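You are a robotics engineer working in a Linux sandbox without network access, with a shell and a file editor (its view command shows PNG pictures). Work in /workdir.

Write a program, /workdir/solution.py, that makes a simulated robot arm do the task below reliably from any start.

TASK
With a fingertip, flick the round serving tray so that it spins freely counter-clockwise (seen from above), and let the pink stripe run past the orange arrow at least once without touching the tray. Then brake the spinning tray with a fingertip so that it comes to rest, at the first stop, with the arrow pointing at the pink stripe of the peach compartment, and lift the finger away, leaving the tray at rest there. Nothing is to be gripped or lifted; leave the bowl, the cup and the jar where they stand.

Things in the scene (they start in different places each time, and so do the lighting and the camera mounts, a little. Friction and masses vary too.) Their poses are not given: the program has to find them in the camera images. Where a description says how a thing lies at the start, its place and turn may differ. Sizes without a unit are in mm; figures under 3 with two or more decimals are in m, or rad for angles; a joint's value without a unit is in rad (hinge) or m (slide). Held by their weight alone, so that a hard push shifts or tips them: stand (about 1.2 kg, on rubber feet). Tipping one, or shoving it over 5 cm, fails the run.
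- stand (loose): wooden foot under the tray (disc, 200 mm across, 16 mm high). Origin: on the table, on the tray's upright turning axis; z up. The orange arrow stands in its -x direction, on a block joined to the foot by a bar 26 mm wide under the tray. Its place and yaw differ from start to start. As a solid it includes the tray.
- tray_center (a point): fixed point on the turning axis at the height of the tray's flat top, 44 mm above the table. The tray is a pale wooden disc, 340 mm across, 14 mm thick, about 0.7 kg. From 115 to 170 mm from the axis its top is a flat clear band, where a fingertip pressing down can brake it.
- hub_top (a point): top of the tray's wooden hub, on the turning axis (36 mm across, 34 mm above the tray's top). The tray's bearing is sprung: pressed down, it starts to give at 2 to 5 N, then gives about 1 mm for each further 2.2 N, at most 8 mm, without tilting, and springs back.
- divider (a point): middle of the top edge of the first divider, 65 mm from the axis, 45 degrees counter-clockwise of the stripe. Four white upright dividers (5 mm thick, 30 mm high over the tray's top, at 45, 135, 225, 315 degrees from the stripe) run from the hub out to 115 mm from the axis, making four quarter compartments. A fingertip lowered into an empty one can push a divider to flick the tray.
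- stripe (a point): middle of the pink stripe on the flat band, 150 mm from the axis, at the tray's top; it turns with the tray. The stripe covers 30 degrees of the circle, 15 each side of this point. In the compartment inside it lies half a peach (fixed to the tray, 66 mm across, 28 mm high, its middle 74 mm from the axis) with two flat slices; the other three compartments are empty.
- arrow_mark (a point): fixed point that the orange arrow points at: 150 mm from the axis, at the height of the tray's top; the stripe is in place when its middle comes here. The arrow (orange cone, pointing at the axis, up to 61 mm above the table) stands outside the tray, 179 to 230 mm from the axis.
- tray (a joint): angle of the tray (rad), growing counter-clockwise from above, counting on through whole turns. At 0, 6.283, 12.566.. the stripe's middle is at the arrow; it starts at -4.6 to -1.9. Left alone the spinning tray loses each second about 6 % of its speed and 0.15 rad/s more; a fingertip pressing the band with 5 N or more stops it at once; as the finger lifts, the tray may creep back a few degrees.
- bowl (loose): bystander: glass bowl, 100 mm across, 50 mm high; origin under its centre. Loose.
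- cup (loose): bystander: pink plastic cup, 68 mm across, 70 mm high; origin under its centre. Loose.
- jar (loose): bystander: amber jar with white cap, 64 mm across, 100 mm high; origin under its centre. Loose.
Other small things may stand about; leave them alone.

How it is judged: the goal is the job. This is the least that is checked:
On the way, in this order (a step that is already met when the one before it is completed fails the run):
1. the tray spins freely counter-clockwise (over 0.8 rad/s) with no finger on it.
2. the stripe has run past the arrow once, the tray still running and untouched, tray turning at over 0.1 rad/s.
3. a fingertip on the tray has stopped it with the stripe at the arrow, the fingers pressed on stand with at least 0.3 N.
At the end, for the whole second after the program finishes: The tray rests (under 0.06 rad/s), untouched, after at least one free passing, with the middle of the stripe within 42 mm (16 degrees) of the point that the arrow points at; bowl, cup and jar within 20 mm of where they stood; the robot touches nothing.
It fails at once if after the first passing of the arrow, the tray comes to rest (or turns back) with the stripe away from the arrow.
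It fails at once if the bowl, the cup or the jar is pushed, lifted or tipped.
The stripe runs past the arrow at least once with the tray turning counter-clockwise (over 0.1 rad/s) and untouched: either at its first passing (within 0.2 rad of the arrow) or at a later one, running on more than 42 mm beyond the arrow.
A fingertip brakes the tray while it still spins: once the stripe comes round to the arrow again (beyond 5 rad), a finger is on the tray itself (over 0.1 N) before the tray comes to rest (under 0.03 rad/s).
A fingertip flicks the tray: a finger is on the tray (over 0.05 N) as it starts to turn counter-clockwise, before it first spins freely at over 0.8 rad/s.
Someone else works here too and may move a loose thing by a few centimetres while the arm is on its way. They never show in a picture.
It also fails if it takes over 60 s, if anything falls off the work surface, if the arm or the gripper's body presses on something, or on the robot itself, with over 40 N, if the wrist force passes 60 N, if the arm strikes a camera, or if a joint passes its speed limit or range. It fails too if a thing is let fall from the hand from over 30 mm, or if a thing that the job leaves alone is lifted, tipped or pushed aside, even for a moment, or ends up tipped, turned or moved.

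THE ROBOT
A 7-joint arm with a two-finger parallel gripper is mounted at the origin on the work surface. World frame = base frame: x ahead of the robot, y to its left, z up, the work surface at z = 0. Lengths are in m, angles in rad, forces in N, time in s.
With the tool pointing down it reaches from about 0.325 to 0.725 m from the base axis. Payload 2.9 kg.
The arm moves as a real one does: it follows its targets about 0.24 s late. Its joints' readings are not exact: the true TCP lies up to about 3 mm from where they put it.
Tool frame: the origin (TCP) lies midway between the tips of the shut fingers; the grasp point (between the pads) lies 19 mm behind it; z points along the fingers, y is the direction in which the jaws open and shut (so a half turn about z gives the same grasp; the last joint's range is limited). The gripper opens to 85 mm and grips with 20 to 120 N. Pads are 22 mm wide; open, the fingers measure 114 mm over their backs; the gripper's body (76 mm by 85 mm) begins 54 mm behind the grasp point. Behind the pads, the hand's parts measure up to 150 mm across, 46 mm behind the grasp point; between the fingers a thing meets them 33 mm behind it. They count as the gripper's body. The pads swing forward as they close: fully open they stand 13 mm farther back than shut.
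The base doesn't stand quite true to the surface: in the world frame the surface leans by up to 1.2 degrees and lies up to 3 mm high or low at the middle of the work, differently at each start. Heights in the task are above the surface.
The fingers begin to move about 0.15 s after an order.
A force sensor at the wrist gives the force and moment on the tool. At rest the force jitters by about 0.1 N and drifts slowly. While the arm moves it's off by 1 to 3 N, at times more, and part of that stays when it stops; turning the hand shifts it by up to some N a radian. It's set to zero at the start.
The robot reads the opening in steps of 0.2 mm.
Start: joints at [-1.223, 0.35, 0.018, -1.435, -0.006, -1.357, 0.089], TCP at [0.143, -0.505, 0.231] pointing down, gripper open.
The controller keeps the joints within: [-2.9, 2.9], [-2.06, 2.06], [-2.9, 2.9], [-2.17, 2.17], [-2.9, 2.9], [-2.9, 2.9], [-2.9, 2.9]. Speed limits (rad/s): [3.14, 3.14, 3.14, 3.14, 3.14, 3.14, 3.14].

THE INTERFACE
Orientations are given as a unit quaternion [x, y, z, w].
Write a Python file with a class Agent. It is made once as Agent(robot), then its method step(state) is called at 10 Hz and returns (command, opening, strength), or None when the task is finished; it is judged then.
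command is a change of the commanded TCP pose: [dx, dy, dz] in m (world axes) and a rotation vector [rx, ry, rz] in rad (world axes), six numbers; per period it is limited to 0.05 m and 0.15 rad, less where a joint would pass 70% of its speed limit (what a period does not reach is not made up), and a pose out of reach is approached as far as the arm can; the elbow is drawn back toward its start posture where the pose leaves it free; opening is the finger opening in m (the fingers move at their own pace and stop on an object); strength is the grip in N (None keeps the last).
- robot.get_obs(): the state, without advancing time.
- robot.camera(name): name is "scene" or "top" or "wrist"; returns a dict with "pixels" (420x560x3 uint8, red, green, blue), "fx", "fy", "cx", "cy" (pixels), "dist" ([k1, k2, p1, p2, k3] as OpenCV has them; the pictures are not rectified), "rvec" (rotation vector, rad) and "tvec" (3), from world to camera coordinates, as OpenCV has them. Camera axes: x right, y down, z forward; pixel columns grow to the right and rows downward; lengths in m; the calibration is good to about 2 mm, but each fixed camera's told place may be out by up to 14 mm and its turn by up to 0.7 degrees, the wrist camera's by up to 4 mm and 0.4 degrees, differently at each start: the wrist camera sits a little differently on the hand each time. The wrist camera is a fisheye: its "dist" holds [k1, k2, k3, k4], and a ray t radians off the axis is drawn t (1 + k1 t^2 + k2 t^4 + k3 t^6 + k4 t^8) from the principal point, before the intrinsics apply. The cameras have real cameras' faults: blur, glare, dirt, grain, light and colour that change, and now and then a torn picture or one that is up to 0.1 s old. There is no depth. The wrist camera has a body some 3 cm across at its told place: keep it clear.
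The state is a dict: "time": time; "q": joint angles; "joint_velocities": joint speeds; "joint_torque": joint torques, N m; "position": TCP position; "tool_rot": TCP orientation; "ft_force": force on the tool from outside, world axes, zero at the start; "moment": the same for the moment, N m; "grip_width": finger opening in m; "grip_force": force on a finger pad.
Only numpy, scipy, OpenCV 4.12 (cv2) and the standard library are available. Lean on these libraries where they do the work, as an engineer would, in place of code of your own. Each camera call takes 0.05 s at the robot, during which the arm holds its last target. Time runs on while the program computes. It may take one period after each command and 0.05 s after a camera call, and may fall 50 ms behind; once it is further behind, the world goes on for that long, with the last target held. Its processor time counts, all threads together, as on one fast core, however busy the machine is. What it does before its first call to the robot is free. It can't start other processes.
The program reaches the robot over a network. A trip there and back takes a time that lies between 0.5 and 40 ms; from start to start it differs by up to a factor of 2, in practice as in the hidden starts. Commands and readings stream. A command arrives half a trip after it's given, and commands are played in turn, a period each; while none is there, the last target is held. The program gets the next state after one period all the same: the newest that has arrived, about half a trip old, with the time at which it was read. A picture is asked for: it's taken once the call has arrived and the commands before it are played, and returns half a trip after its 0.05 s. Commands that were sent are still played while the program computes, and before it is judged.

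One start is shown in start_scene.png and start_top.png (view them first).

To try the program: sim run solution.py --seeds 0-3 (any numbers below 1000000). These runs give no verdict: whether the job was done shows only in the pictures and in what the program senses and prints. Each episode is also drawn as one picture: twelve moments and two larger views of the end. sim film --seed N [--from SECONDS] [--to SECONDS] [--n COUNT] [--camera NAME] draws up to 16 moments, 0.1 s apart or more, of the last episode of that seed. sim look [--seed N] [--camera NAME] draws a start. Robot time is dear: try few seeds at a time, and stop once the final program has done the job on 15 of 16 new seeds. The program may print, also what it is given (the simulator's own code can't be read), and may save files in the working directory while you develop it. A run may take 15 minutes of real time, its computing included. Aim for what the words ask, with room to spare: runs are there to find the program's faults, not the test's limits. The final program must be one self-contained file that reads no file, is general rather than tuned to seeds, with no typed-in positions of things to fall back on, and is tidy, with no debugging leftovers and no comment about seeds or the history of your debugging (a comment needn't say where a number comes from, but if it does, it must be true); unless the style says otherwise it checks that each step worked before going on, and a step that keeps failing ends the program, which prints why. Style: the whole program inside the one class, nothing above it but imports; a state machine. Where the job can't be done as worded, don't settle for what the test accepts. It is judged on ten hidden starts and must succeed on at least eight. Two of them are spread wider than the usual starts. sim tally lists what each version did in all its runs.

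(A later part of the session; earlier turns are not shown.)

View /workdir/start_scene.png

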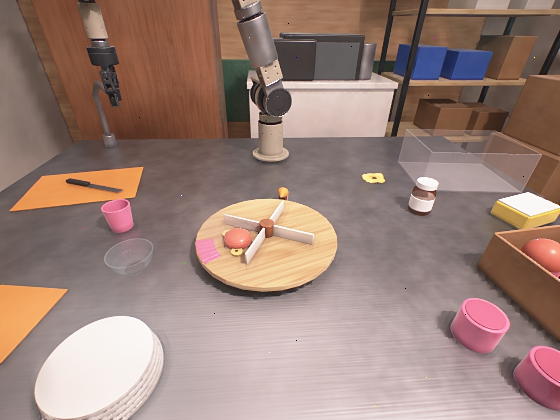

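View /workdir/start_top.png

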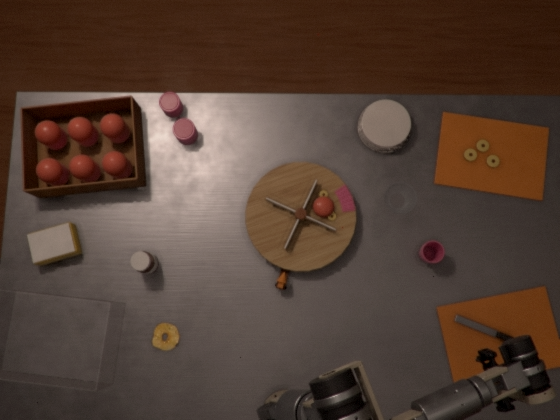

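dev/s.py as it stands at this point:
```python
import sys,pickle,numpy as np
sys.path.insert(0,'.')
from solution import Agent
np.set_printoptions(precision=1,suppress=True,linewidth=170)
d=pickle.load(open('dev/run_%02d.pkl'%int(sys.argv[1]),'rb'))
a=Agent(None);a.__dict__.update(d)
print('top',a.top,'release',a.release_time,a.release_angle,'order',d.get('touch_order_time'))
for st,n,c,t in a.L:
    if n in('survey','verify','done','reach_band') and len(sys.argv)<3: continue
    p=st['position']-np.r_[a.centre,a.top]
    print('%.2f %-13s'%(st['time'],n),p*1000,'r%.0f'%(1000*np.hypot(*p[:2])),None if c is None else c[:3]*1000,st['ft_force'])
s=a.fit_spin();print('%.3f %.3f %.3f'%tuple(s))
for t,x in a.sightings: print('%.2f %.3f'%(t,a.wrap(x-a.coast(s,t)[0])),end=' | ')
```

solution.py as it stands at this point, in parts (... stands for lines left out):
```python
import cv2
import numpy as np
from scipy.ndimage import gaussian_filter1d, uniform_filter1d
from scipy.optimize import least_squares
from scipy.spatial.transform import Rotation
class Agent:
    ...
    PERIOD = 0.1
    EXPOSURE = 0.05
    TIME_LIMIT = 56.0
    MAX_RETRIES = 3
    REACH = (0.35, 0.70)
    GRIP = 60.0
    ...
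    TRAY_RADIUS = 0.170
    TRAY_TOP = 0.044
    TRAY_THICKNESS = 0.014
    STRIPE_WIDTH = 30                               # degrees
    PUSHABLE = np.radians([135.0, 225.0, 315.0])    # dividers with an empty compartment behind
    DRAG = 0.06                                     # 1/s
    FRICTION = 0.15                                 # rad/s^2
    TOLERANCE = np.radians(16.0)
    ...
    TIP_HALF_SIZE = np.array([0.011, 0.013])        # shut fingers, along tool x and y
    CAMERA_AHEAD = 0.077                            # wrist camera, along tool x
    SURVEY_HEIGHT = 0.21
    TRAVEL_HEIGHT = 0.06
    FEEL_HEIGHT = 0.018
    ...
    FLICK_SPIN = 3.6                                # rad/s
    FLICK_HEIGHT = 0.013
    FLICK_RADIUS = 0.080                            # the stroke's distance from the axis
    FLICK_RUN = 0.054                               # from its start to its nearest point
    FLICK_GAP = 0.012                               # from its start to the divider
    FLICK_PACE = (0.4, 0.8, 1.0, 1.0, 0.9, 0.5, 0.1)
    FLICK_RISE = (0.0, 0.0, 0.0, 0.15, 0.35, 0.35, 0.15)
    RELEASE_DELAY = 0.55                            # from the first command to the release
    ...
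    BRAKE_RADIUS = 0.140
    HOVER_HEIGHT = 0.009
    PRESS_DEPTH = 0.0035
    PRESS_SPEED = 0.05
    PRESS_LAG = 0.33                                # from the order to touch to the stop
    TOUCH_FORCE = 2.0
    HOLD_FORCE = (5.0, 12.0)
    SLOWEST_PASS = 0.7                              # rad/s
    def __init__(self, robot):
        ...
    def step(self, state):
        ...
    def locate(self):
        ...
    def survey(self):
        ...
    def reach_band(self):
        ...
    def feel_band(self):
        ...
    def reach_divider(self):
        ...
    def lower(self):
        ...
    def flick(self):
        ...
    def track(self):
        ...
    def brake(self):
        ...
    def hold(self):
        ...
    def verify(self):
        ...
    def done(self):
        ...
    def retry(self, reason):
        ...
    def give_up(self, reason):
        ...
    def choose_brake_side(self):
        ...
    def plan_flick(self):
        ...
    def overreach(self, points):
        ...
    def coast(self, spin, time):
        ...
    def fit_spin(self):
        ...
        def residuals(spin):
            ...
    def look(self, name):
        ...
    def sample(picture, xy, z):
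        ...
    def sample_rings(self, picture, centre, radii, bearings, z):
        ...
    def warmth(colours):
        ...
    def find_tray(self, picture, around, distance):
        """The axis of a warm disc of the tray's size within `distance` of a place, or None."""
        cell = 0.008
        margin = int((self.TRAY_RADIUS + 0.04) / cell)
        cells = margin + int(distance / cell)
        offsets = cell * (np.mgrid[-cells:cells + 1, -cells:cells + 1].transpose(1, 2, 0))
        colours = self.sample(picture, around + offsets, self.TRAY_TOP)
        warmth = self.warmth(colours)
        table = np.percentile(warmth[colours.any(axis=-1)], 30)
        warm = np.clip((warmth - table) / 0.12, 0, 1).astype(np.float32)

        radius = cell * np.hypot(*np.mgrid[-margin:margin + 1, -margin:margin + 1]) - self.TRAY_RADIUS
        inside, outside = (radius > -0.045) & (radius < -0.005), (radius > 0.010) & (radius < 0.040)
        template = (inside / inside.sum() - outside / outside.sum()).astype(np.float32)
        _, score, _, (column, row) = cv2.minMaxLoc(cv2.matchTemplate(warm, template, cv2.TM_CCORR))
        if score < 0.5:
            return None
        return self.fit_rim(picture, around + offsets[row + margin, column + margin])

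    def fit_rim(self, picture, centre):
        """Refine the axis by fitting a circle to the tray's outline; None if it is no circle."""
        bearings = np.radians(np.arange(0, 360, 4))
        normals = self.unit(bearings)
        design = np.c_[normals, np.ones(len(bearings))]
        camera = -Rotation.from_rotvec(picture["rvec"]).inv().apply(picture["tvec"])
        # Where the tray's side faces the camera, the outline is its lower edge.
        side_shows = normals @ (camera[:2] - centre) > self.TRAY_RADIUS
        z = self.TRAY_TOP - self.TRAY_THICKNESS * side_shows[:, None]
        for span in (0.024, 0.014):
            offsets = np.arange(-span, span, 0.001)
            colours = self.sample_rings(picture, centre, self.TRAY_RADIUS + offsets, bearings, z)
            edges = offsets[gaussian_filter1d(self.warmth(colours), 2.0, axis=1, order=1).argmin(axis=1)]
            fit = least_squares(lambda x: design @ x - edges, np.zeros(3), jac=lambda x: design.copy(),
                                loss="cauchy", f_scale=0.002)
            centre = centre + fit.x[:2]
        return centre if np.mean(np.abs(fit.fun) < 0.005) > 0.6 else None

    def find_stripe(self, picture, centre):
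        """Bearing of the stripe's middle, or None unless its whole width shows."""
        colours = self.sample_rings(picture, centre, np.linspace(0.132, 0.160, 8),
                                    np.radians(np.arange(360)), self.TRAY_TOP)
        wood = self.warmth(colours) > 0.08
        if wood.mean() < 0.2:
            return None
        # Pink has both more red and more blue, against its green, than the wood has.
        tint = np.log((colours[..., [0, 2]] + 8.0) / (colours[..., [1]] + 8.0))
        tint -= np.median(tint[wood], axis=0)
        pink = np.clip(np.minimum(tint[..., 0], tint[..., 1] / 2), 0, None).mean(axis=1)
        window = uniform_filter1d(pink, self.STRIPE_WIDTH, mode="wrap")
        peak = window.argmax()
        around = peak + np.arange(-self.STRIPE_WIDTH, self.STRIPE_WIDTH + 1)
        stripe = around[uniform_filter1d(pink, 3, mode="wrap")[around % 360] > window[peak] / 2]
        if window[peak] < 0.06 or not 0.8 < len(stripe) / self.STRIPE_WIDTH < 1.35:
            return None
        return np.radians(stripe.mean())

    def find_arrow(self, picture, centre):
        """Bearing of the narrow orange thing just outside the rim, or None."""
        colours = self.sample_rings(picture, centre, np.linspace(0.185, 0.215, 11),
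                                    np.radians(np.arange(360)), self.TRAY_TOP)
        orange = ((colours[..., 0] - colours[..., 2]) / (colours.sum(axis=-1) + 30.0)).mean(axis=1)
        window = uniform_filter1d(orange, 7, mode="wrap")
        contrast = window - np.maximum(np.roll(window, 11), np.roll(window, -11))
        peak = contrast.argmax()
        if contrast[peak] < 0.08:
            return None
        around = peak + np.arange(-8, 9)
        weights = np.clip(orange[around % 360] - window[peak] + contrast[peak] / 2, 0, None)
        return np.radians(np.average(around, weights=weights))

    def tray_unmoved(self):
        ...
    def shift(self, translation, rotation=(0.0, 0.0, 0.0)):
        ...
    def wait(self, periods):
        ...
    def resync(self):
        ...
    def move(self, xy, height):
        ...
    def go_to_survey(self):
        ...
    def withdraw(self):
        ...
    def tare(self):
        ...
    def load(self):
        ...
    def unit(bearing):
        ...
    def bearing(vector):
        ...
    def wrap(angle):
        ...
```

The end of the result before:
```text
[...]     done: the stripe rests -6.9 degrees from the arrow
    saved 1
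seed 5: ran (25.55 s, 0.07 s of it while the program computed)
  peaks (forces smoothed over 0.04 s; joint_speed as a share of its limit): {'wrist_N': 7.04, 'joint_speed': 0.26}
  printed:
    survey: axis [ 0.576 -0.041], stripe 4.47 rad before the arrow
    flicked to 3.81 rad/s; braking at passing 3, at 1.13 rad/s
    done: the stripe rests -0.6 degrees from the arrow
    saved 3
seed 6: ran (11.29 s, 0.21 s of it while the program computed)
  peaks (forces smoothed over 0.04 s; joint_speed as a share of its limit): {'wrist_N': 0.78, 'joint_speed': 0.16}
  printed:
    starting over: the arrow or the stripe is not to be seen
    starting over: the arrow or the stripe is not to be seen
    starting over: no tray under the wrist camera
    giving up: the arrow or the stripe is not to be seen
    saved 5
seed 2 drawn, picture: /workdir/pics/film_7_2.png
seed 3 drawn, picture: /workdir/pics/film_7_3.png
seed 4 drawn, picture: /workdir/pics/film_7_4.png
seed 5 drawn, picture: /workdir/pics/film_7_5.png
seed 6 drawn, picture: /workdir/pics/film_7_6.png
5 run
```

```bash
cd /workdir; cat > dev/p.py <<'E'
import sys,pickle,numpy as np,cv2
d=pickle.load(open('dev/run_%02d.pkl'%int(sys.argv[1]),'rb'))
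idx=[int(i) for i in sys.argv[2:]]
for i,p in enumerate(d['P']): print(i,p['name'],p['state'],round(p['time'],2),end=' | ')
im=[d['P'][i]['cam']['pixels'][...,::-1] for i in idx]
while len(im)%3: im.append(im[0]*0)
cv2.imwrite('m.png',np.vstack([np.hstack(im[i:i+3]) for i in range(0,len(im),3)]))
E
python3 dev/p.py 5 0 1 2 4 7 10; for i in 1 2 4 3; do echo; python3 dev/s.py $i | awk 'NR==1 || /brake|hold/ || /\|/ || NF==3'; done
```

View /workdir/m.png

```text
0 top locate 0.02 | 1 wrist survey 3.35 | 2 scene survey 3.43 | 3 top locate 4.31 | 4 wrist survey 5.27 | 5 scene survey 5.34 | 6 top locate 6.23 | 7 wrist survey 7.19 | 8 scene survey 7.27 | 9 top locate 8.15 | 10 wrist survey 9.03 | 11 scene survey 9.12 | 
top 0.04666233924886204 release 12.1667 -2.4826313358133243 order 15.301699999999999
14.66 brake         [-138.4   13.4    7.7] r139 [0. 0. 0.] [ 1.1 -0.2  0.9]
14.94 brake         [-138.4   13.7    7.7] r139 [0. 0. 0.] [ 1.  -0.3  0.8]
15.04 brake         [-138.5   13.7    7.7] r139 [0. 0. 0.] [ 1.1 -0.3  0.9]
15.14 brake         [-138.5   13.7    7.6] r139 [ 0.   0.  -4.7] [ 1.1 -0.2  0.7]
15.24 brake         [-138.6   13.7    7.6] r139 [ 0.  0. -5.] [ 1.  -0.4  0.8]
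15.34 hold          [-138.2   13.7    7.1] r139 [ 0.   0.  -1.5] [ 1.4 -0.5  0.9]
15.44 hold          [-137.9   13.7    4.7] r139 [0. 0. 0.] [ 0.8 -0.1  1.3]
15.54 hold          [-138.2   13.7    1.4] r139 [0. 0. 0.] [ 1.  -0.3  1.2]
15.64 hold          [-138.3   12.4   -0.7] r139 [0. 0. 0.] [0.4 0.1 4. ]
15.74 hold          [-138.6   10.5   -1.9] r139 [0. 0. 0.] [-0.4 -1.8  5. ]
15.84 hold          [-138.6   11.6   -2.5] r139 [ 0.   0.  -0.5] [-0.9  0.2  5.8]
15.94 hold          [-138.5   12.4   -2.8] r139 [0. 0. 0.] [-0.7 -0.2  6.2]
16.04 hold          [-138.5   12.5   -3. ] r139 [0. 0. 0.] [-0.9 -0.2  6.2]
16.14 hold          [-138.5   12.5   -3.2] r139 [0. 0. 0.] [-0.9 -0.1  6.4]
16.24 hold          [-138.5   12.5   -3.3] r139 [0. 0. 0.] [-1.1 -0.   6.6]
-2.413 3.064 1.019
1.40 -0.016 | 1.48 0.021 | 1.67 0.003 | 1.77 0.000 | 1.97 -0.004 | 2.25 -0.001 | 

top 0.039532344406856657 release 16.916700000000002 -2.4970815868437315 order 20.1217
19.41 brake         [-134.3   36.     8.3] r139 [0. 0. 0.] [-0.2  0.4  0. ]
19.69 brake         [-134.3   36.     8.3] r139 [0. 0. 0.] [-0.2  0.4  0. ]
19.79 brake         [-134.3   36.     8.3] r139 [0. 0. 0.] [-0.2  0.5  0.1]
19.89 brake         [-134.3   36.     8.3] r139 [ 0.   0.  -1.8] [-0.2  0.4  0. ]
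19.99 brake         [-134.3   36.     8.3] r139 [ 0.  0. -5.] [-0.2  0.5  0.1]
20.09 brake         [-134.1   36.     8.1] r139 [ 0.  0. -5.] [-0.3  0.5  0.2]
20.19 hold          [-134.1   36.1    6.6] r139 [ 0.  0. -0.] [-0.2  0.5  0.3]
20.29 hold          [-134.2   36.     3.5] r139 [0. 0. 0.] [-0.2 -0.1  0. ]
20.39 hold          [-134.5   35.6    0.4] r139 [0. 0. 0.] [-0.5 -1.   1.5]
20.49 hold          [-134.8   34.7   -1.5] r139 [0. 0. 0.] [-1.2  0.7  4.2]
20.59 hold          [-134.8   35.    -2.4] r139 [0. 0. 0.] [-1.6  0.5  4.9]
20.69 hold          [-134.6   35.9   -2.9] r139 [0. 0. 0.] [-1.6  0.7  5.2]
20.79 hold          [-134.6   35.7   -3.1] r139 [0. 0. 0.] [-2.   0.4  5.7]
20.89 hold          [-134.6   35.9   -3.2] r139 [0. 0. 0.] [-2.   0.5  5.7]
20.99 hold          [-134.6   35.9   -3.3] r139 [0. 0. 0.] [-2.   0.7  5.8]
-2.379 3.018 1.041
1.40 -0.005 | 1.48 0.001 | 1.67 0.028 | 1.77 -0.023 | 1.97 0.019 | 2.06 -0.102 | 2.25 0.011 | 2.53 -0.008 | 

top 0.037638519261193534 release 13.450000000000001 -3.874832982395726 order 20.0133
19.44 brake         [-128.3   52.6    8.2] r139 [0. 0. 0.] [-0.6 -0.2 -0. ]
19.73 brake         [-128.4   52.7    8.2] r139 [0. 0. 0.] [-0.6 -0.2 -0.1]
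19.83 brake         [-128.5   52.7    8. ] r139 [ 0.   0.  -4.2] [-0.6 -0.3 -0.2]
19.93 brake         [-128.5   52.6    7.9] r139 [ 0.  0. -5.] [-0.6 -0.   0. ]
20.03 hold          [-128.8   52.5    7.4] r139 [ 0.   0.  -2.5] [-0.8  0.   0.1]
20.13 hold          [-128.4   52.7    5.6] r139 [0. 0. 0.] [-0.6 -0.2 -0.2]
20.23 hold          [-126.6   53.1    3.1] r137 [0. 0. 0.] [-0.9  0.1 -0. ]
20.33 hold          [-127.6   52.4    0.4] r138 [0. 0. 0.] [-1.1 -1.1  1.4]
20.43 hold          [-128.6   50.6   -1.5] r138 [0. 0. 0.] [-2.8  0.2  3.9]
20.53 hold          [-128.5   51.2   -2.4] r138 [ 0.   0.  -0.5] [-2.3  0.4  4.8]
20.63 hold          [-127.9   52.6   -2.7] r138 [ 0.   0.  -0.5] [-0.9  0.1  4.6]
20.73 hold          [-127.5   53.6   -2.8] r138 [0. 0. 0.] [-1.1 -0.1  5.1]
20.83 hold          [-127.4   53.7   -3.1] r138 [0. 0. 0.] [-1.1 -0.2  5.3]
20.93 hold          [-127.5   53.6   -3.4] r138 [0. 0. 0.] [-0.9 -0.5  5.8]
21.03 hold          [-127.4   53.8   -3.6] r138 [0. 0. 0.] [-0.9  0.   5.7]
-3.954 3.429 0.955
1.20 0.005 | 1.28 0.006 | 1.47 -0.006 | 1.57 -0.039 | 1.77 -0.059 | 2.05 -0.018 | 2.33 0.046 | 2.62 0.043 | 2.71 0.087 | 2.90 0.054 | 2.99 0.043 | 3.19 -0.005 | 3.47 0.013 | 3.57 0.008 | 3.76 -0.007 | 3.85 -0.058 | 4.05 -0.049 | 4.32 -0.060 | 4.62 -0.058 | 4.90 -0.018 | 5.18 0.017 | 5.27 -0.008 | 5.47 0.022 | 5.56 -0.016 | 5.75 0.033 | 5.84 0.012 | 6.04 0.000 | 6.13 -0.005 | 

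top 0.039999633817850155 release 13.2667 -3.9862846769132725 order 20.01
19.36 brake         [-134.4  -37.6    8.2] r140 [0. 0. 0.] [-0.6 -0.9  0.1]
19.65 brake         [-134.4  -37.6    8.2] r140 [0. 0. 0.] [-0.5 -1.   0.1]
19.75 brake         [-134.4  -37.6    8.2] r140 [ 0.   0.  -0.2] [-0.4 -1.   0.1]
19.85 brake         [-134.4  -37.6    8.2] r140 [ 0.  0. -5.] [-0.5 -1.   0. ]
19.95 brake         [-134.4  -37.6    8.2] r140 [ 0.  0. -5.] [-0.5 -1.1  0.1]
20.05 hold          [-134.2  -37.6    8. ] r139 [ 0.   0.  -1.5] [-0.9 -1.2  0.6]
20.15 hold          [-132.8  -37.6    6. ] r138 [0. 0. 0.] [-0.7 -1.1  0.1]
20.25 hold          [-131.3  -37.7    3.3] r137 [0. 0. 0.] [-0.1 -0.9  0.3]
20.35 hold          [-131.4  -38.     0.6] r137 [0. 0. 0.] [-0.3 -2.8  1.6]
20.45 hold          [-131.6  -37.9   -0.9] r137 [0. 0. 0.] [-0.2 -1.2  3.7]
20.55 hold          [-131.8  -37.7   -1.6] r137 [ 0.   0.  -0.5] [ 0.8 -1.1  5. ]
20.65 hold          [-131.9  -37.6   -2. ] r137 [0. 0. 0.] [ 2.1 -0.9  5.1]
20.75 hold          [-131.9  -37.6   -2.3] r137 [0. 0. 0.] [ 2.1 -0.7  5.3]
20.85 hold          [-131.9  -37.6   -2.5] r137 [0. 0. 0.] [ 2.  -0.5  5.7]
20.95 hold          [-131.9  -37.6   -2.6] r137 [0. 0. 0.] [ 1.9 -0.6  5.9]
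-4.019 3.809 1.303
1.30 -0.016 | 1.57 0.028 | 1.67 -0.016 | 1.87 0.013 | 1.96 -0.064 | 2.15 0.031 | 2.43 0.013 | 2.72 -0.012 | 3.00 0.013 | 3.09 -0.030 | 3.29 -0.007 | 3.38 0.047 | 3.57 -0.003 | 3.86 0.006 | 3.95 -0.026 | 4.15 0.009 | 4.23 -0.031 | 4.43 0.023 | 4.52 -0.042 | 4.72 0.014 | 5.00 0.006 | 5.28 0.007 | 5.57 -0.005 | 5.85 0.009 | 6.14 0.005 | 6.23 -0.017 |
```

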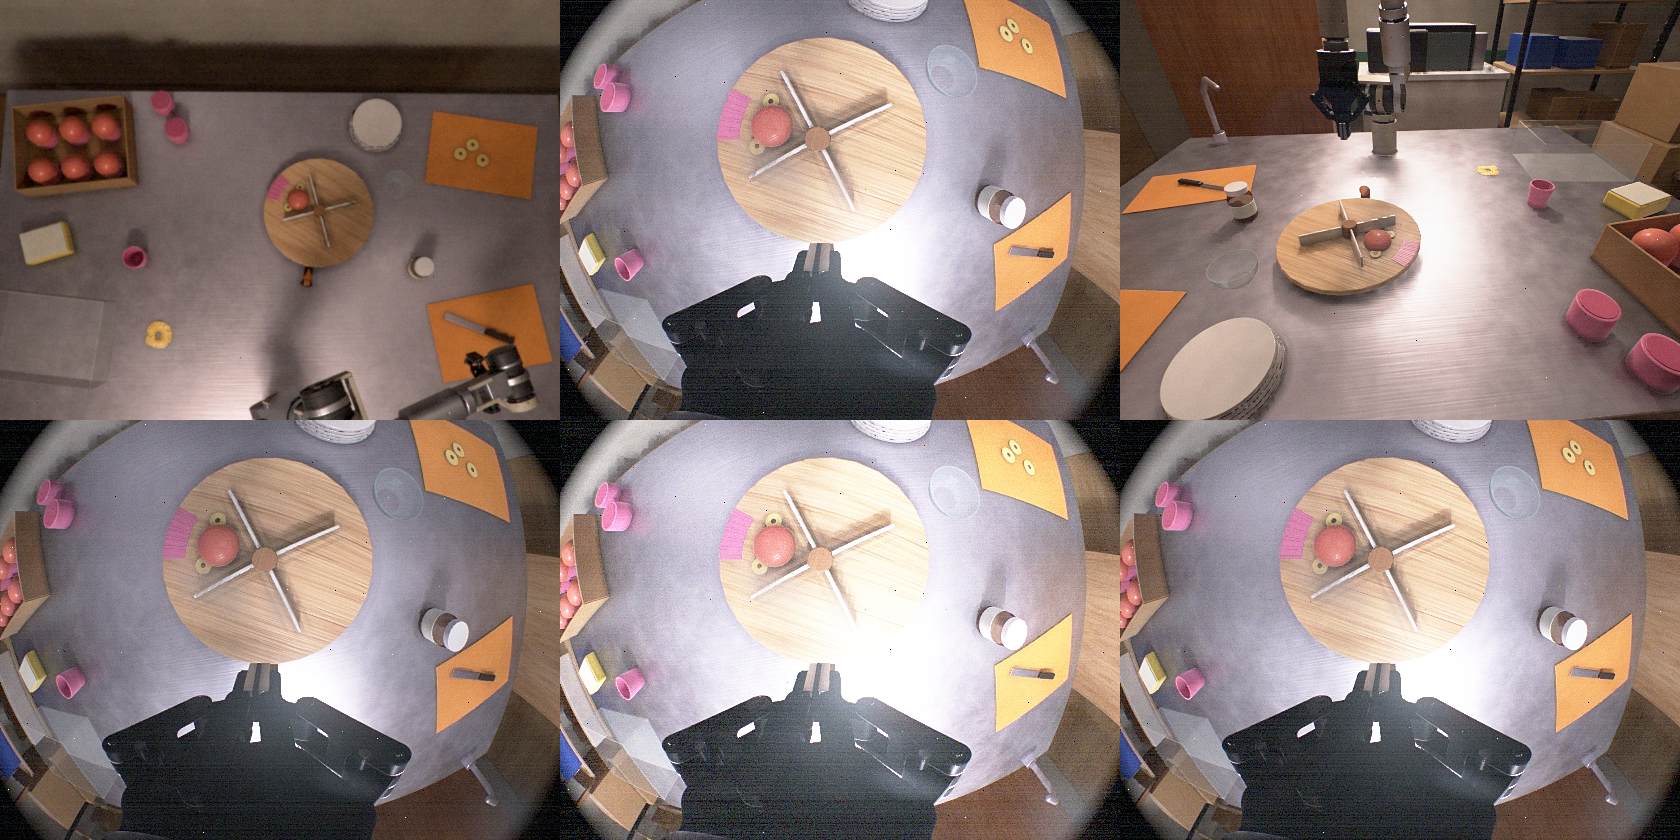

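```bash
cd /workdir; sim film --seed 3 --from 20.0 --to 22.4 --n 16 --camera wrist; cat > dev/r.py <<'E'
import sys,pickle,numpy as np,cv2
sys.path.insert(0,'.')
from solution import Agent
np.set_printoptions(precision=4,suppress=True,linewidth=170)
d=pickle.load(open('dev/run_%02d.pkl'%int(sys.argv[1]),'rb'))
a=Agent(None);a.__dict__.update(d)
class Rb:
    def camera(s,n): return s.p['cam']
    def get_obs(s): return s.p['obs']
a.robot=r=Rb();s=a.fit_spin()
print(a.centre,a.scene_centre,a.arrow)
for p in d['P']:
    r.p=p;pic=a.look(p['name']);c0=a.scene_centre if p['name']=='scene' else a.centre
    c=a.find_tray(pic,c0,0.06);st=a.find_stripe(pic,c0);t=p['time']-a.release_time
    print(p['name'],p['state'],'%.2f'%t,None if c is None else ((c-c0)*1000).round(1),None if st is None else '%.3f  res %.3f'%(a.wrap(st-a.arrow),a.wrap(st-a.arrow-a.coast(s,t)[0])),None if c is None or (x:=a.find_arrow(pic,c)) is None else round(a.wrap(x-a.arrow),3))
E
python3 dev/r.py 4; python3 dev/r.py 2 | head -12
```

```text
picture: /workdir/pics/part_2_3.png
[ 0.5657 -0.0197] [ 0.5774 -0.0212] 3.555428528045534
top locate -13.43 [ 10.3 -38.6] None -0.022
wrist survey -9.97 [0. 0.] 1.925  res -2.167 0.0
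scene survey -9.88 [ 0.1 -0.1] 1.907  res -2.850 0.022
scene reach_band -8.49 [ 0.1 -0.3] 1.907  res -0.778 0.021
scene reach_divider -2.30 [ 1.3 -0.9] 2.012  res 2.226 0.006
scene flick -0.60 [ 1. -1.] 2.012  res 1.803 0.004
scene track 1.20 [-2.5 -3.4] -0.073  res 0.005 0.013
wrist track 1.28 [-6.2 -2.5] 0.180  res 0.006 -0.011
scene track 1.47 [-2.1 -2.9] 0.738  res -0.006 0.012
wrist track 1.57 [-10.8  -0.5] 0.974  res -0.039 0.011
scene track 1.77 [-2.2 -2.6] 1.532  res -0.059 0.012
wrist track 1.86 [-10.8  -0.5] None 0.011
scene track 2.05 [-3.3 -2.1] 2.370  res -0.018 0.016
wrist track 2.14 [-10.5  -0.1] None 0.012
scene track 2.33 [-3.3 -2. ] -3.075  res 0.046 0.016
wrist track 2.42 None None None
scene track 2.62 None -2.308  res 0.043 None
wrist track 2.71 [-10.6  -0.5] -2.048  res 0.087 0.01
scene track 2.90 [-3.8 -3.5] -1.592  res 0.054 0.011
wrist track 2.99 [-5.8 -2.5] -1.374  res 0.043 -0.013
scene track 3.19 [-3.7 -3.8] -0.928  res -0.005 0.01
wrist track 3.28 [-10.5  -0.6] None 0.01
scene track 3.47 [-2.5 -3.4] -0.231  res 0.013 0.009
wrist track 3.57 [-5.2 -2.6] -0.021  res 0.008 -0.014
scene track 3.76 [-2.8 -3. ] 0.406  res -0.007 0.013
wrist track 3.85 [-5.2 -2.7] 0.564  res -0.058 -0.015
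scene track 4.05 [-2.6 -3. ] 1.017  res -0.049 0.011
wrist track 4.13 [-5.7 -2.3] None -0.012
scene track 4.32 [-2.4 -2.8] 1.602  res -0.060 0.011
wrist track 4.42 [-10.5  -0.4] None 0.011
scene track 4.62 [-2.9 -2.3] 2.213  res -0.058 0.014
wrist track 4.71 [-5.8 -1.8] None -0.01
scene track 4.90 None 2.824  res -0.018 None
wrist track 4.99 [-5.6 -2.4] None -0.013
scene track 5.18 None -2.875  res 0.017 None
wrist track 5.27 None -2.726  res -0.008 None
scene track 5.47 None -2.325  res 0.022 None
wrist track 5.56 [-5.7 -1.6] -2.212  res -0.016 -0.009
scene track 5.75 [-4.4 -3.1] -1.819  res 0.033 0.013
wrist track 5.84 [-6.7 -1.6] -1.679  res 0.012 -0.006
scene track 6.04 [-3.7 -3.8] -1.348  res 0.000 0.01
wrist track 6.13 [-10.9  -0.5] -1.199  res -0.005 0.012
wrist verify 10.22 [-2.8 -2.8] 0.136  res 2.627 -0.012
wrist verify 10.82 [-2.8 -2.8] 0.136  res 2.187 -0.012
[ 0.4923 -0.131 ] [ 0.5038 -0.1203] 1.7151648807150417
top locate -16.89 [-1.6 10.5] -2.963  res -3.101 0.018
wrist survey -13.91 [-16.8   9. ] -3.077  res -1.185 -0.0
scene survey -13.83 [-16.2   9.4] -3.050  res -2.045 None
scene reach_band -12.43 [-0.3 -0.8] -2.954  res 2.942 None
scene reach_band -12.34 [-0.1 -0.6] -2.963  res 2.065 None
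top locate -11.44 [14.9  1.4] -2.885  res 0.240 0.016
wrist survey -9.87 [-0.   0.1] -2.981  res -0.264 -0.0
scene survey -9.78 [-0.  0.] -2.963  res -0.888 None
scene reach_band -8.39 [ 0.2 -0.4] -2.963  res 1.608 None
scene reach_divider -2.40 [ 0.5 -1. ] -2.954  res 1.429 1.003
scene flick -0.60 [ 0.9 -1.6] -2.954  res 1.298 0.782
```

View /workdir/pics/part_2_3.png

```bash
cd /workdir; python3 dev/p.py 4 1 2 9 17 16 22 >/dev/null; python3 dev/s.py 4 | awk '/feel|reach_div|lower|track/' | head -90; for i in 0 1 3; do python3 dev/r.py $i | grep -v track; done
```

View /workdir/m.png

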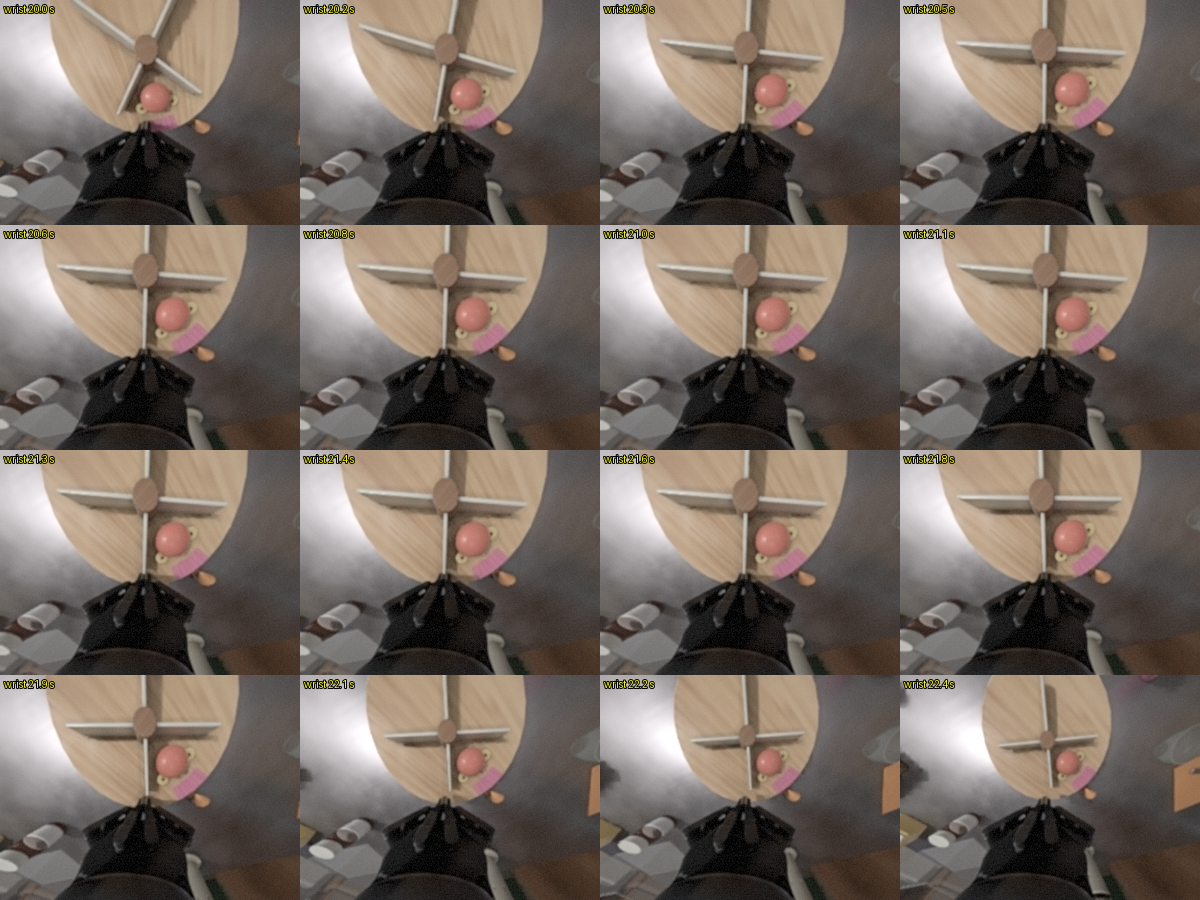

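```text
4.92 feel_band     [-131.2   48.5   72. ] r140 [ 0.2  0.3 -4.4] [-0.9  0.1 -0.6]
5.11 feel_band     [-132.4   49.1   69.8] r141 [  0.5   0.9 -11.6] [-0.6 -0.4 -0.2]
5.21 feel_band     [-132.6   49.3   68.8] r141 [  0.7   1.1 -14.3] [-0.9 -0.3 -0.2]
5.31 feel_band     [-132.4   49.6   65.2] r141 [  0.5   0.9 -11.6] [-0.3 -0.3 -0.1]
5.41 feel_band     [-132.1   50.2   57.5] r141 [ 0.2  0.3 -4.4] [-0.7 -0.1  0.6]
5.51 feel_band     [-131.8   51.1   47. ] r141 [0. 0. 0.] [-0.8 -0.2 -0.8]
5.61 feel_band     [-131.5   51.8   36.8] r141 [0. 0. 0.] [-0.4 -0.3 -0.3]
5.71 feel_band     [-131.3   52.3   29.8] r141 [0. 0. 0.] [-1.   0.5  0.4]
5.81 feel_band     [-131.1   52.6   26.1] r141 [0. 0. 0.] [-0.7 -0.1 -0.3]
5.91 feel_band     [-131.    52.8   24.3] r141 [0. 0. 0.] [-1.   0.  -0.3]
6.01 feel_band     [-131.3   52.8   23.3] r141 [ 0.   0.  -0.8] [-0.9 -0.1 -0.4]
6.11 feel_band     [-131.8   52.7   22.7] r142 [ 0.   0.  -0.8] [-0.6 -0.   0. ]
6.21 feel_band     [-132.3   52.6   22.1] r142 [ 0.   0.  -0.8] [-0.8 -0.2  0.1]
6.31 feel_band     [-132.7   52.6   21.4] r143 [ 0.   0.  -0.8] [-0.8  0.1 -0.1]
6.41 feel_band     [-133.1   52.5   20.5] r143 [ 0.   0.  -0.8] [-0.4  0.2 -0.2]
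6.51 feel_band     [-132.4   52.6   20.1] r142 [ 0.   0.  -0.8] [-0.7 -0.2  0.1]
6.61 feel_band     [-131.8   52.7   19.7] r142 [ 0.   0.  -0.8] [-0.6  0.1  0.2]
6.71 feel_band     [-131.4   52.8   19.1] r142 [ 0.   0.  -0.8] [-0.8  0.1 -0.1]
6.81 feel_band     [-131.2   52.8   18.4] r141 [ 0.   0.  -0.8] [-0.7  0.  -0. ]
6.91 feel_band     [-131.1   52.9   17.7] r141 [ 0.   0.  -0.8] [-0.7 -0.1 -0.1]
7.01 feel_band     [-131.    52.9   16.9] r141 [ 0.   0.  -0.8] [-0.6 -0.1 -0.2]
7.11 feel_band     [-130.9   52.9   16.2] r141 [ 0.   0.  -0.8] [-0.6 -0.1 -0.2]
7.21 feel_band     [-130.9   52.9   15.4] r141 [ 0.   0.  -0.8] [-0.7 -0.1 -0.2]
7.31 feel_band     [-130.9   52.9   14.6] r141 [ 0.   0.  -0.8] [-0.8 -0.4 -0.3]
7.41 feel_band     [-130.9   52.9   13.8] r141 [ 0.   0.  -0.8] [-0.8 -0.1 -0.4]
7.51 feel_band     [-130.9   52.9   13. ] r141 [ 0.   0.  -0.8] [-0.6 -0.2 -0.4]
7.61 feel_band     [-130.9   52.9   12.2] r141 [ 0.   0.  -0.8] [-0.8 -0.2 -0.1]
7.71 feel_band     [-130.9   52.9   11.4] r141 [ 0.   0.  -0.8] [-0.7 -0.2 -0.1]
7.81 feel_band     [-130.9   52.9   10.6] r141 [ 0.   0.  -0.8] [-0.9 -0.5 -0.1]
7.91 feel_band     [-130.9   52.9    9.8] r141 [ 0.   0.  -0.8] [-0.8 -0.2 -0.1]
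8.01 feel_band     [-130.9   52.9    9. ] r141 [ 0.   0.  -0.8] [-0.7 -0.2 -0.2]
8.11 feel_band     [-130.8   52.9    8.2] r141 [ 0.   0.  -0.8] [-0.6 -0.3  0.1]
8.21 feel_band     [-130.8   52.9    7.4] r141 [ 0.   0.  -0.8] [-1.  -0.4 -0.4]
8.31 feel_band     [-130.8   52.9    6.7] r141 [ 0.   0.  -0.8] [-0.8 -0.2 -0.1]
8.41 feel_band     [-130.7   52.9    5.9] r141 [ 0.   0.  -0.8] [-0.7 -0.5 -0.2]
8.51 feel_band     [-130.6   52.9    5.1] r141 [ 0.   0.  -0.8] [-0.6 -0.3 -0.2]
8.61 feel_band     [-130.6   52.9    4.3] r141 [ 0.   0.  -0.8] [-0.6 -0.1 -0.4]
8.71 feel_band     [-130.5   53.     3.6] r141 [ 0.   0.  -0.8] [-0.6 -0.1 -0.4]
8.81 feel_band     [-130.4   53.     2.8] r141 [ 0.   0.  -0.8] [-0.8 -0.2 -0.2]
8.91 feel_band     [-130.3   53.     2.1] r141 [ 0.   0.  -0.8] [-0.7 -0.2 -0.4]
9.01 feel_band     [-130.3   53.     1.4] r141 [ 0.   0.  -0.8] [-0.9  0.   0.6]
9.11 feel_band     [-130.4   53.     0.7] r141 [ 0.   0.  -0.8] [-0.9  0.2  1.5]
9.21 reach_divider [-130.5   52.9    0. ] r141 [0. 0. 6.] [-1.2  0.1  2.7]
9.31 reach_divider [-130.5   53.    -0.7] r141 [0.  0.  5.3] [-2.1  0.1  3.4]
9.41 reach_divider [-130.5   53.    -0.9] r141 [ 0.   0.  13.8] [-1.8  0.4  3.5]
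9.51 reach_divider [-130.7   52.7   -0.8] r141 [ 0.   0.  17.1] [-0.7 -0.1  2.9]
9.61 reach_divider [-132.5   51.6    3.2] r142 [ 0.   0.  13.8] [-1.3 -0.2 -0.6]
9.71 reach_divider [-132.5   50.2   13.4] r142 [0.  0.  5.3] [-1.1 -0.3 -0.6]
9.81 reach_divider [-131.4   49.6   26.9] r140 [4.7 1.5 0. ] [-0.7 -0.2 -0.1]
9.91 reach_divider [-131.1   50.5   39.3] r140 [13.6  4.4  0. ] [-0.4 -0.2  0.6]
10.01 reach_divider [-130.3   51.4   48.4] r140 [20.9  6.8  0. ] [-1.  -0.3 -0.2]
10.11 reach_divider [-126.5   53.2   54. ] r137 [25.6  8.4  0. ] [-1.4  0.4 -1.3]
10.21 reach_divider [-117.4   56.    58.8] r130 [27.3  8.9  0. ] [-1.  -0.4 -0.1]
10.31 reach_divider [-102.    61.5   60.5] r119 [25.6  8.4  0. ] [-2.3 -1.2  0.2]
10.41 reach_divider [-81.3  68.8  61.4] r107 [20.9  6.8  0. ] [-1.5 -0.5 -1. ]
10.51 reach_divider [-57.5  76.8  61.9] r96 [13.6  4.4  0. ] [-1.8  0.6  0.2]
10.61 reach_divider [-32.9  84.9  62.1] r91 [4.7 1.5 0. ] [-0.9 -1.2 -0.8]
10.71 reach_divider [-10.5  92.3  62. ] r93 [0. 0. 0.] [ 0.6  0.3 -0.8]
10.81 reach_divider [ 6.  97.9 61.7] r98 [0. 0. 0.] [-0.5  0.8 -0.7]
10.91 reach_divider [ 16.3 101.3  61.5] r103 [0. 0. 0.] [-0.5 -0.2 -0.1]
11.01 reach_divider [ 21.6 103.   60.9] r105 [0. 0. 0.] [-0.2  0.  -0.3]
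11.11 lower         [ 24.1 103.7  60. ] r106 [ 0.5 -0.1 -4.8] [-0.7 -0.1 -0.3]
11.30 lower         [ 25.8 104.   59. ] r107 [ 1.1 -0.1 -9.7] [-0.9 -0.2 -0.5]
11.40 lower         [ 25.9 103.9  58.1] r107 [ 0.5 -0.1 -4.8] [-0.8 -0.  -0.4]
11.50 lower         [ 26.4 103.9  55.2] r107 [0. 0. 0.] [-0.9 -0.  -0.2]
11.60 lower         [ 29.  104.2  50.7] r108 [0. 0. 0.] [-0.7 -0.1 -0.3]
11.70 lower         [ 29.8 104.2  45.9] r108 [ 0.  0. -3.] [-0.8 -0.  -0.3]
11.80 lower         [ 29.3 104.1  42.5] r108 [ 0.  0. -3.] [-1.1 -0.  -0.6]
11.90 lower         [ 29.1 104.   40.4] r108 [ 0.  0. -3.] [-0.4 -0.1 -0. ]
12.00 lower         [ 28.9 103.9  38. ] r108 [ 0.  0. -3.] [-0.5  0.2 -0.4]
12.10 lower         [ 28.7 103.9  35.2] r108 [ 0.  0. -3.] [-0.8 -0.3  0. ]
12.20 lower         [ 28.6 103.9  32.3] r108 [ 0.  0. -3.] [-0.9 -0.2 -0. ]
12.30 lower         [ 28.6 103.9  29.3] r108 [ 0.  0. -3.] [-1.  -0.1  0.2]
12.40 lower         [ 28.5 104.   26.3] r108 [ 0.  0. -3.] [-0.6 -0.1  0.2]
12.50 lower         [ 28.5 104.   23.3] r108 [ 0.  0. -3.] [-0.5 -0.2 -0.1]
12.60 lower         [ 28.5 104.1  20.3] r108 [0. 0. 0.] [-0.7 -0.1 -0.2]
12.70 lower         [ 28.5 104.1  17.3] r108 [0. 0. 0.] [-0.7  0.2 -0.3]
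12.80 track         [ 28.4 104.1  14.7] r108 [-10.3  -5.2   0. ] [-0.8 -0.2 -0.2]
13.00 track         [ 28.5 104.1  12.6] r108 [-20.6 -10.4   0. ] [-0.6 -0.  -0.3]
13.10 track         [ 26.7 103.5  10.6] r107 [-25.7 -12.9   0. ] [-0.2  0.   0.2]
13.20 track         [18.4 99.8  7.3] r102 [-25.7 -12.9   7. ] [-0.6  0.4 -0.8]
13.30 track         [ 5.1 93.7  7.7] r94 [-23.2 -11.6  16.4] [-1.2 -0.9 -0.5]
13.40 track         [-13.6  88.1   9.4] r89 [-12.9  -6.5  16.4] [ 0.1  0.1 -1. ]
13.50 track         [-36.6  76.2  14.9] r85 [-2.6 -1.3  7. ] [ 0.3  1.3 -1.1]
13.60 track         [-57.5  62.7  26. ] r85 [-5.3  1.4  0. ] [-1.4 -1.  -2.5]
13.70 track         [-72.9  51.3  38.5] r89 [-12.8   3.4   0. ] [-1.7 -0.6 -0.2]
13.80 track         [-83.5  47.   47.5] r96 [-12.8   3.4   0. ] [-1.3 -0.5  0.8]
13.90 track         [-92.2  45.4  52.8] r103 [-5.3  1.4  0. ] [-0.7 -0.4 -0.4]
14.00 track         [-102.9   45.8   55.9] r113 [0. 0. 0.] [-1.2  0.3  0.3]
14.10 track         [-113.9   48.5   57.6] r124 [ 0.   0.  -4.9] [-1.6  0.2 -0.2]
[0.5852 0.1838] [0.6022 0.1714] 4.778487773614091
top locate -13.32 [-8.6 16.8] 2.630  res 2.011 -0.021
wrist survey -8.83 [ 0. -0.] 2.526  res -1.133 0.0
scene survey -8.75 [0.  0.1] 2.534  res -1.676 0.005
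scene reach_band -7.37 [0.2 0. ] 2.534  res 1.375 0.002
scene reach_divider -2.38 [0.1 0. ] 2.534  res 1.219 0.005
scene flick -0.60 [ 0.3 -0.1] 2.517  res 1.275 0.004
wrist verify 7.72 [ 0.8 -0.1] -0.066  res 2.678 -0.0
wrist verify 8.30 [ 0.7 -0.1] -0.066  res 2.317 -0.0
[ 0.592  -0.0607] [ 0.5682 -0.0656] 2.0497804800835002
top locate -12.14 [-14.3  -0.6] -3.071  res 0.052 -0.007
wrist survey -8.67 [ 0. -0.] -2.966  res -2.615 0.0
scene survey -8.58 [0.1 0. ] -2.966  res 3.091 -0.061
scene reach_band -7.29 [ 0.1 -0.1] -2.966  res 0.925 -0.061
scene reach_divider -2.30 [-0.1 -0.1] -2.966  res 1.155 -0.071
scene flick -0.60 [ 0.4 -0.2] -2.957  res 1.356 -0.16
wrist verify 6.72 [ 0.1 -0.3] -0.121  res 0.988 -0.005
wrist verify 7.32 [ 0.1 -0.3] -0.121  res 0.324 -0.004
[ 0.5756 -0.0407] [ 0.5679 -0.0473] 2.6458626101463967
top locate -13.24 [-8.4 -1.8] 1.761  res -0.186 -0.009
wrist survey -9.77 [-0.1  0. ] 1.813  res -1.515 -0.0
scene survey -9.68 [-0.1  0.1] 1.857  res -2.387 -0.026
scene reach_band -8.29 [1.7 0.8] 1.866  res 2.215 -0.014
scene reach_divider -2.40 [-0.6  0.9] 1.840  res -2.336 -0.014
scene flick -0.60 [0.7 0.8] 1.840  res 1.951 -0.036
wrist verify 10.32 [0.2 0.3] -0.019  res -2.322 -0.006
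wrist verify 10.92 [0.1 0.3] -0.010  res -2.461 -0.008
```

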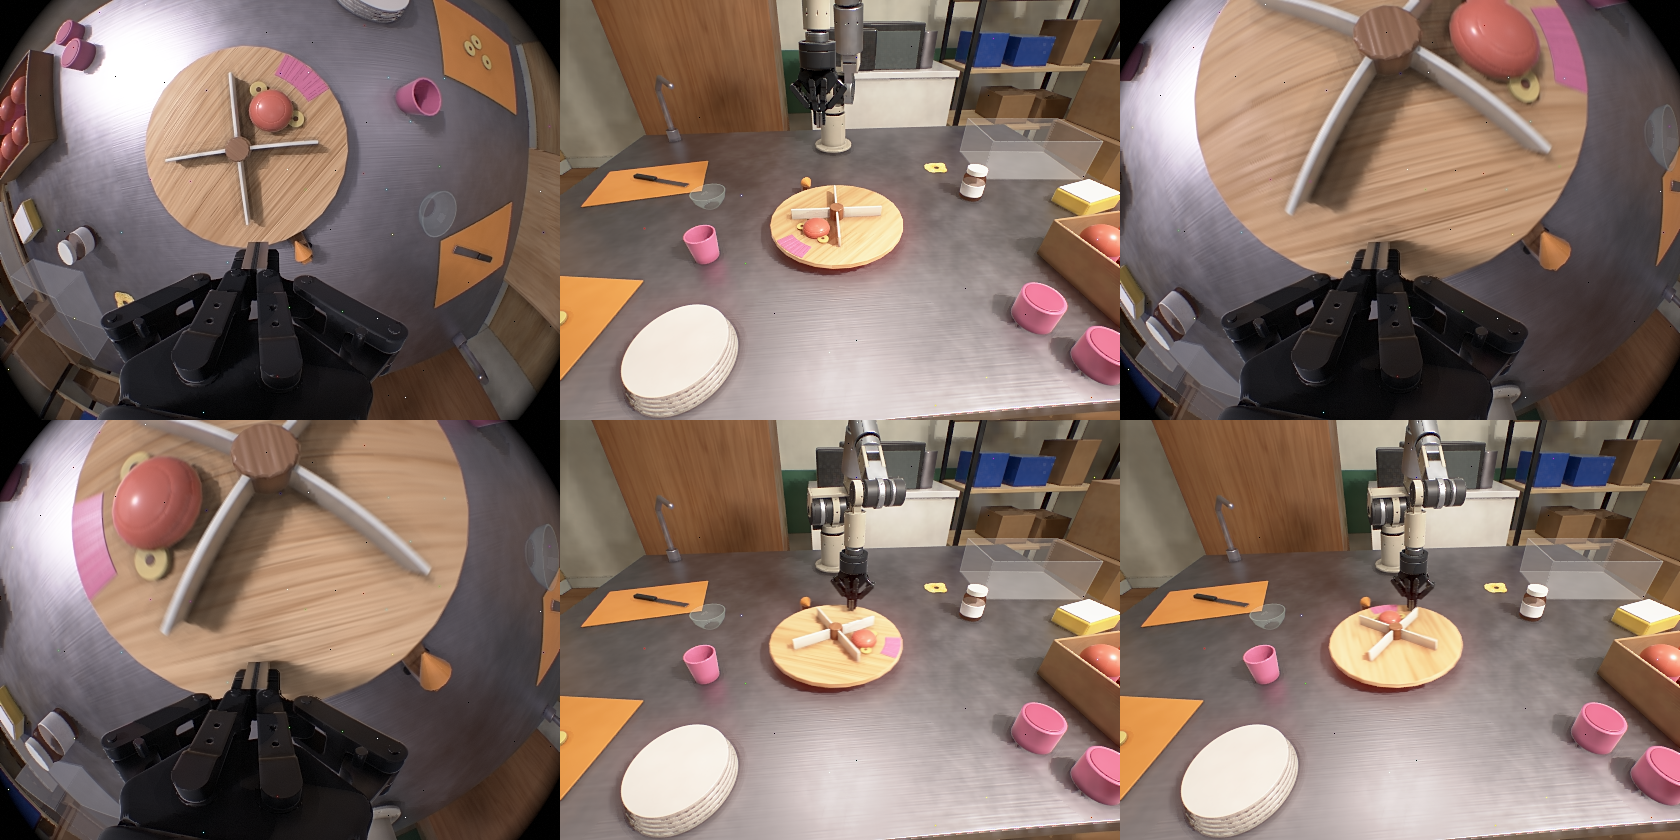

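```bash
cd /workdir; python3 - <<'E'
import re
s=open('solution.py').read()
def rep(a,b):
    global s
    assert s.count(a)==1,a
    s=s.replace(a,b)
rep('''        table = np.percentile(warmth[colours.any(axis=-1)], 30)
        warm = np.clip((warmth - table) / 0.12, 0, 1).astype(np.float32)
''','''        table, wood = np.percentile(warmth[colours.any(axis=-1)], [30, 88])
        warm = np.clip((warmth - table) / np.clip(0.7 * (wood - table), 0.04, 0.12), 0, 1).astype(np.float32)
''')
rep("self.warmth(colours) > 0.08","self.warmth(colours) > 0.05")
open('solution.py','w').write(s)
E
cat > dev/m.py <<'E'
import sys,pickle,glob,numpy as np,cv2
src=open('solution.py').read()
src=src.replace("        if score < 0.5:","        self.S=score;self.I=np.nan\n        if score < 0.5:").replace("        return centre if np.mean(","        self.I=np.mean(np.abs(fit.fun)<0.005);self.C=centre;self.E=fit.fun\n        return centre if np.mean(")
src=src.replace("        if window[peak] <","        self.W=(window[peak],len(stripe))\n        if window[peak] <").replace("        if contrast[peak] <","        self.A=(contrast[peak],np.roll(contrast,-peak)[20:-20].max())\n        if contrast[peak] <")
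exec(src)
np.set_printoptions(precision=2,suppress=True,linewidth=190)
class Rb:
    def camera(s,n): return s.p['cam']
    def get_obs(s): return s.p['obs']
for f in sorted(glob.glob('dev/run_*.pkl'))[int(sys.argv[1]):]:
    d=pickle.load(open(f,'rb'));a=Agent(None);a.__dict__.update(d);a.robot=r=Rb();out={}
    for p in d['P']:
        if p['name']=='wrist' and p['state']=='track':continue
        r.p=p;pic=a.look(p['name'])
        c=a.find_tray(pic,np.zeros(2),0.8) if p['state']=='locate' else a.find_tray(pic,a.centre,0.06)
        a.W=(np.nan,np.nan);a.A=(np.nan,np.nan)
        if c is not None: a.find_stripe(pic,c);a.find_arrow(pic,c)
        out.setdefault(p['name'],[]).append([a.S,a.I,*a.W,*a.A])
    for k,v in out.items():
        v=np.array(v);print(f[4:10],'%-5s'%k,len(v),'min',np.nanmin(v,0),'med',np.nanmedian(v,0),'max',np.nanmax(v,0)[3:])
E
python3 dev/m.py 0
```

```text
run_00 top   1 min [ 0.89  0.97  0.24 30.    0.26  0.  ] med [ 0.89  0.97  0.24 30.    0.26  0.  ] max [30.    0.26  0.  ]
run_00 wrist 3 min [ 0.85  0.99  0.22 30.    0.24  0.08] med [ 0.85  0.99  0.23 30.    0.24  0.08] max [30.    0.24  0.08]
run_00 scene 12 min [ 0.9   0.98  0.07 29.    0.11  0.  ] med [ 0.91  0.99  0.16 30.5   0.11  0.04] max [31.    0.12  0.06]
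run_01 top   1 min [ 0.96  0.98  0.26 30.    0.29  0.  ] med [ 0.96  0.98  0.26 30.    0.29  0.  ] max [30.    0.29  0.  ]
run_01 wrist 3 min [ 0.9   0.97  0.21 30.    0.24  0.05] med [ 0.9   0.98  0.22 30.    0.24  0.05] max [30.    0.24  0.06]
run_01 scene 9 min [ 0.81  0.88  0.04 13.    0.09  0.01] med [ 0.87  0.98  0.15 31.    0.09  0.03] max [32.    0.15  0.09]
run_02 top   2 min [ 0.82  0.83  0.27 30.    0.32  0.01] med [ 0.87  0.91  0.27 30.    0.32  0.01] max [30.    0.32  0.02]
run_02 wrist 4 min [ 0.94  1.    0.12 29.    0.1   0.05] med [ 0.94  1.    0.18 29.5   0.1   0.06] max [30.    0.1   0.06]
run_02 scene 12 min [ 0.59  0.7   0.21 29.    0.06  0.02] med [ 0.62  0.79  0.23 30.    0.06  0.05] max [31.    0.1   0.06]
run_03 top   1 min [ 0.93  0.97  0.24 30.    0.27  0.  ] med [ 0.93  0.97  0.24 30.    0.27  0.  ] max [30.    0.27  0.  ]
run_03 wrist 3 min [ 0.92  0.96  0.21 30.    0.21  0.02] med [ 0.92  0.97  0.21 31.    0.25  0.03] max [31.    0.25  0.04]
run_03 scene 22 min [ 0.65  0.74  0.22 30.    0.22  0.02] med [ 0.68  0.81  0.24 31.    0.24  0.05] max [32.    0.25  0.08]
run_04 top   1 min [ 0.81  0.99  0.25 30.    0.26  0.  ] med [ 0.81  0.99  0.25 30.    0.26  0.  ] max [30.    0.26  0.  ]
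run_04 wrist 3 min [ 0.94  0.97  0.22 31.    0.25  0.06] med [ 0.94  0.99  0.22 31.    0.25  0.06] max [31.    0.25  0.06]
run_04 scene 22 min [ 0.6   0.73  0.17 26.    0.18  0.01] med [ 0.63  0.79  0.21 30.5   0.19  0.13] max [32.    0.22  0.2 ]
run_05 top   4 min [ 0.9   0.94  0.24 30.    0.03  0.  ] med [ 0.9   0.94  0.24 30.    0.04  0.01] max [31.    0.3   0.02]
run_05 wrist 4 min [ 0.65  0.97  0.17 31.    0.02  0.  ] med [ 0.89  1.    0.2  31.    0.02  0.  ] max [31.    0.03  0.  ]
run_05 scene 4 min [ 0.82  0.96  0.04 29.    0.17  0.01] med [ 0.82  0.97  0.05 30.    0.17  0.01] max [31.    0.17  0.01]
```

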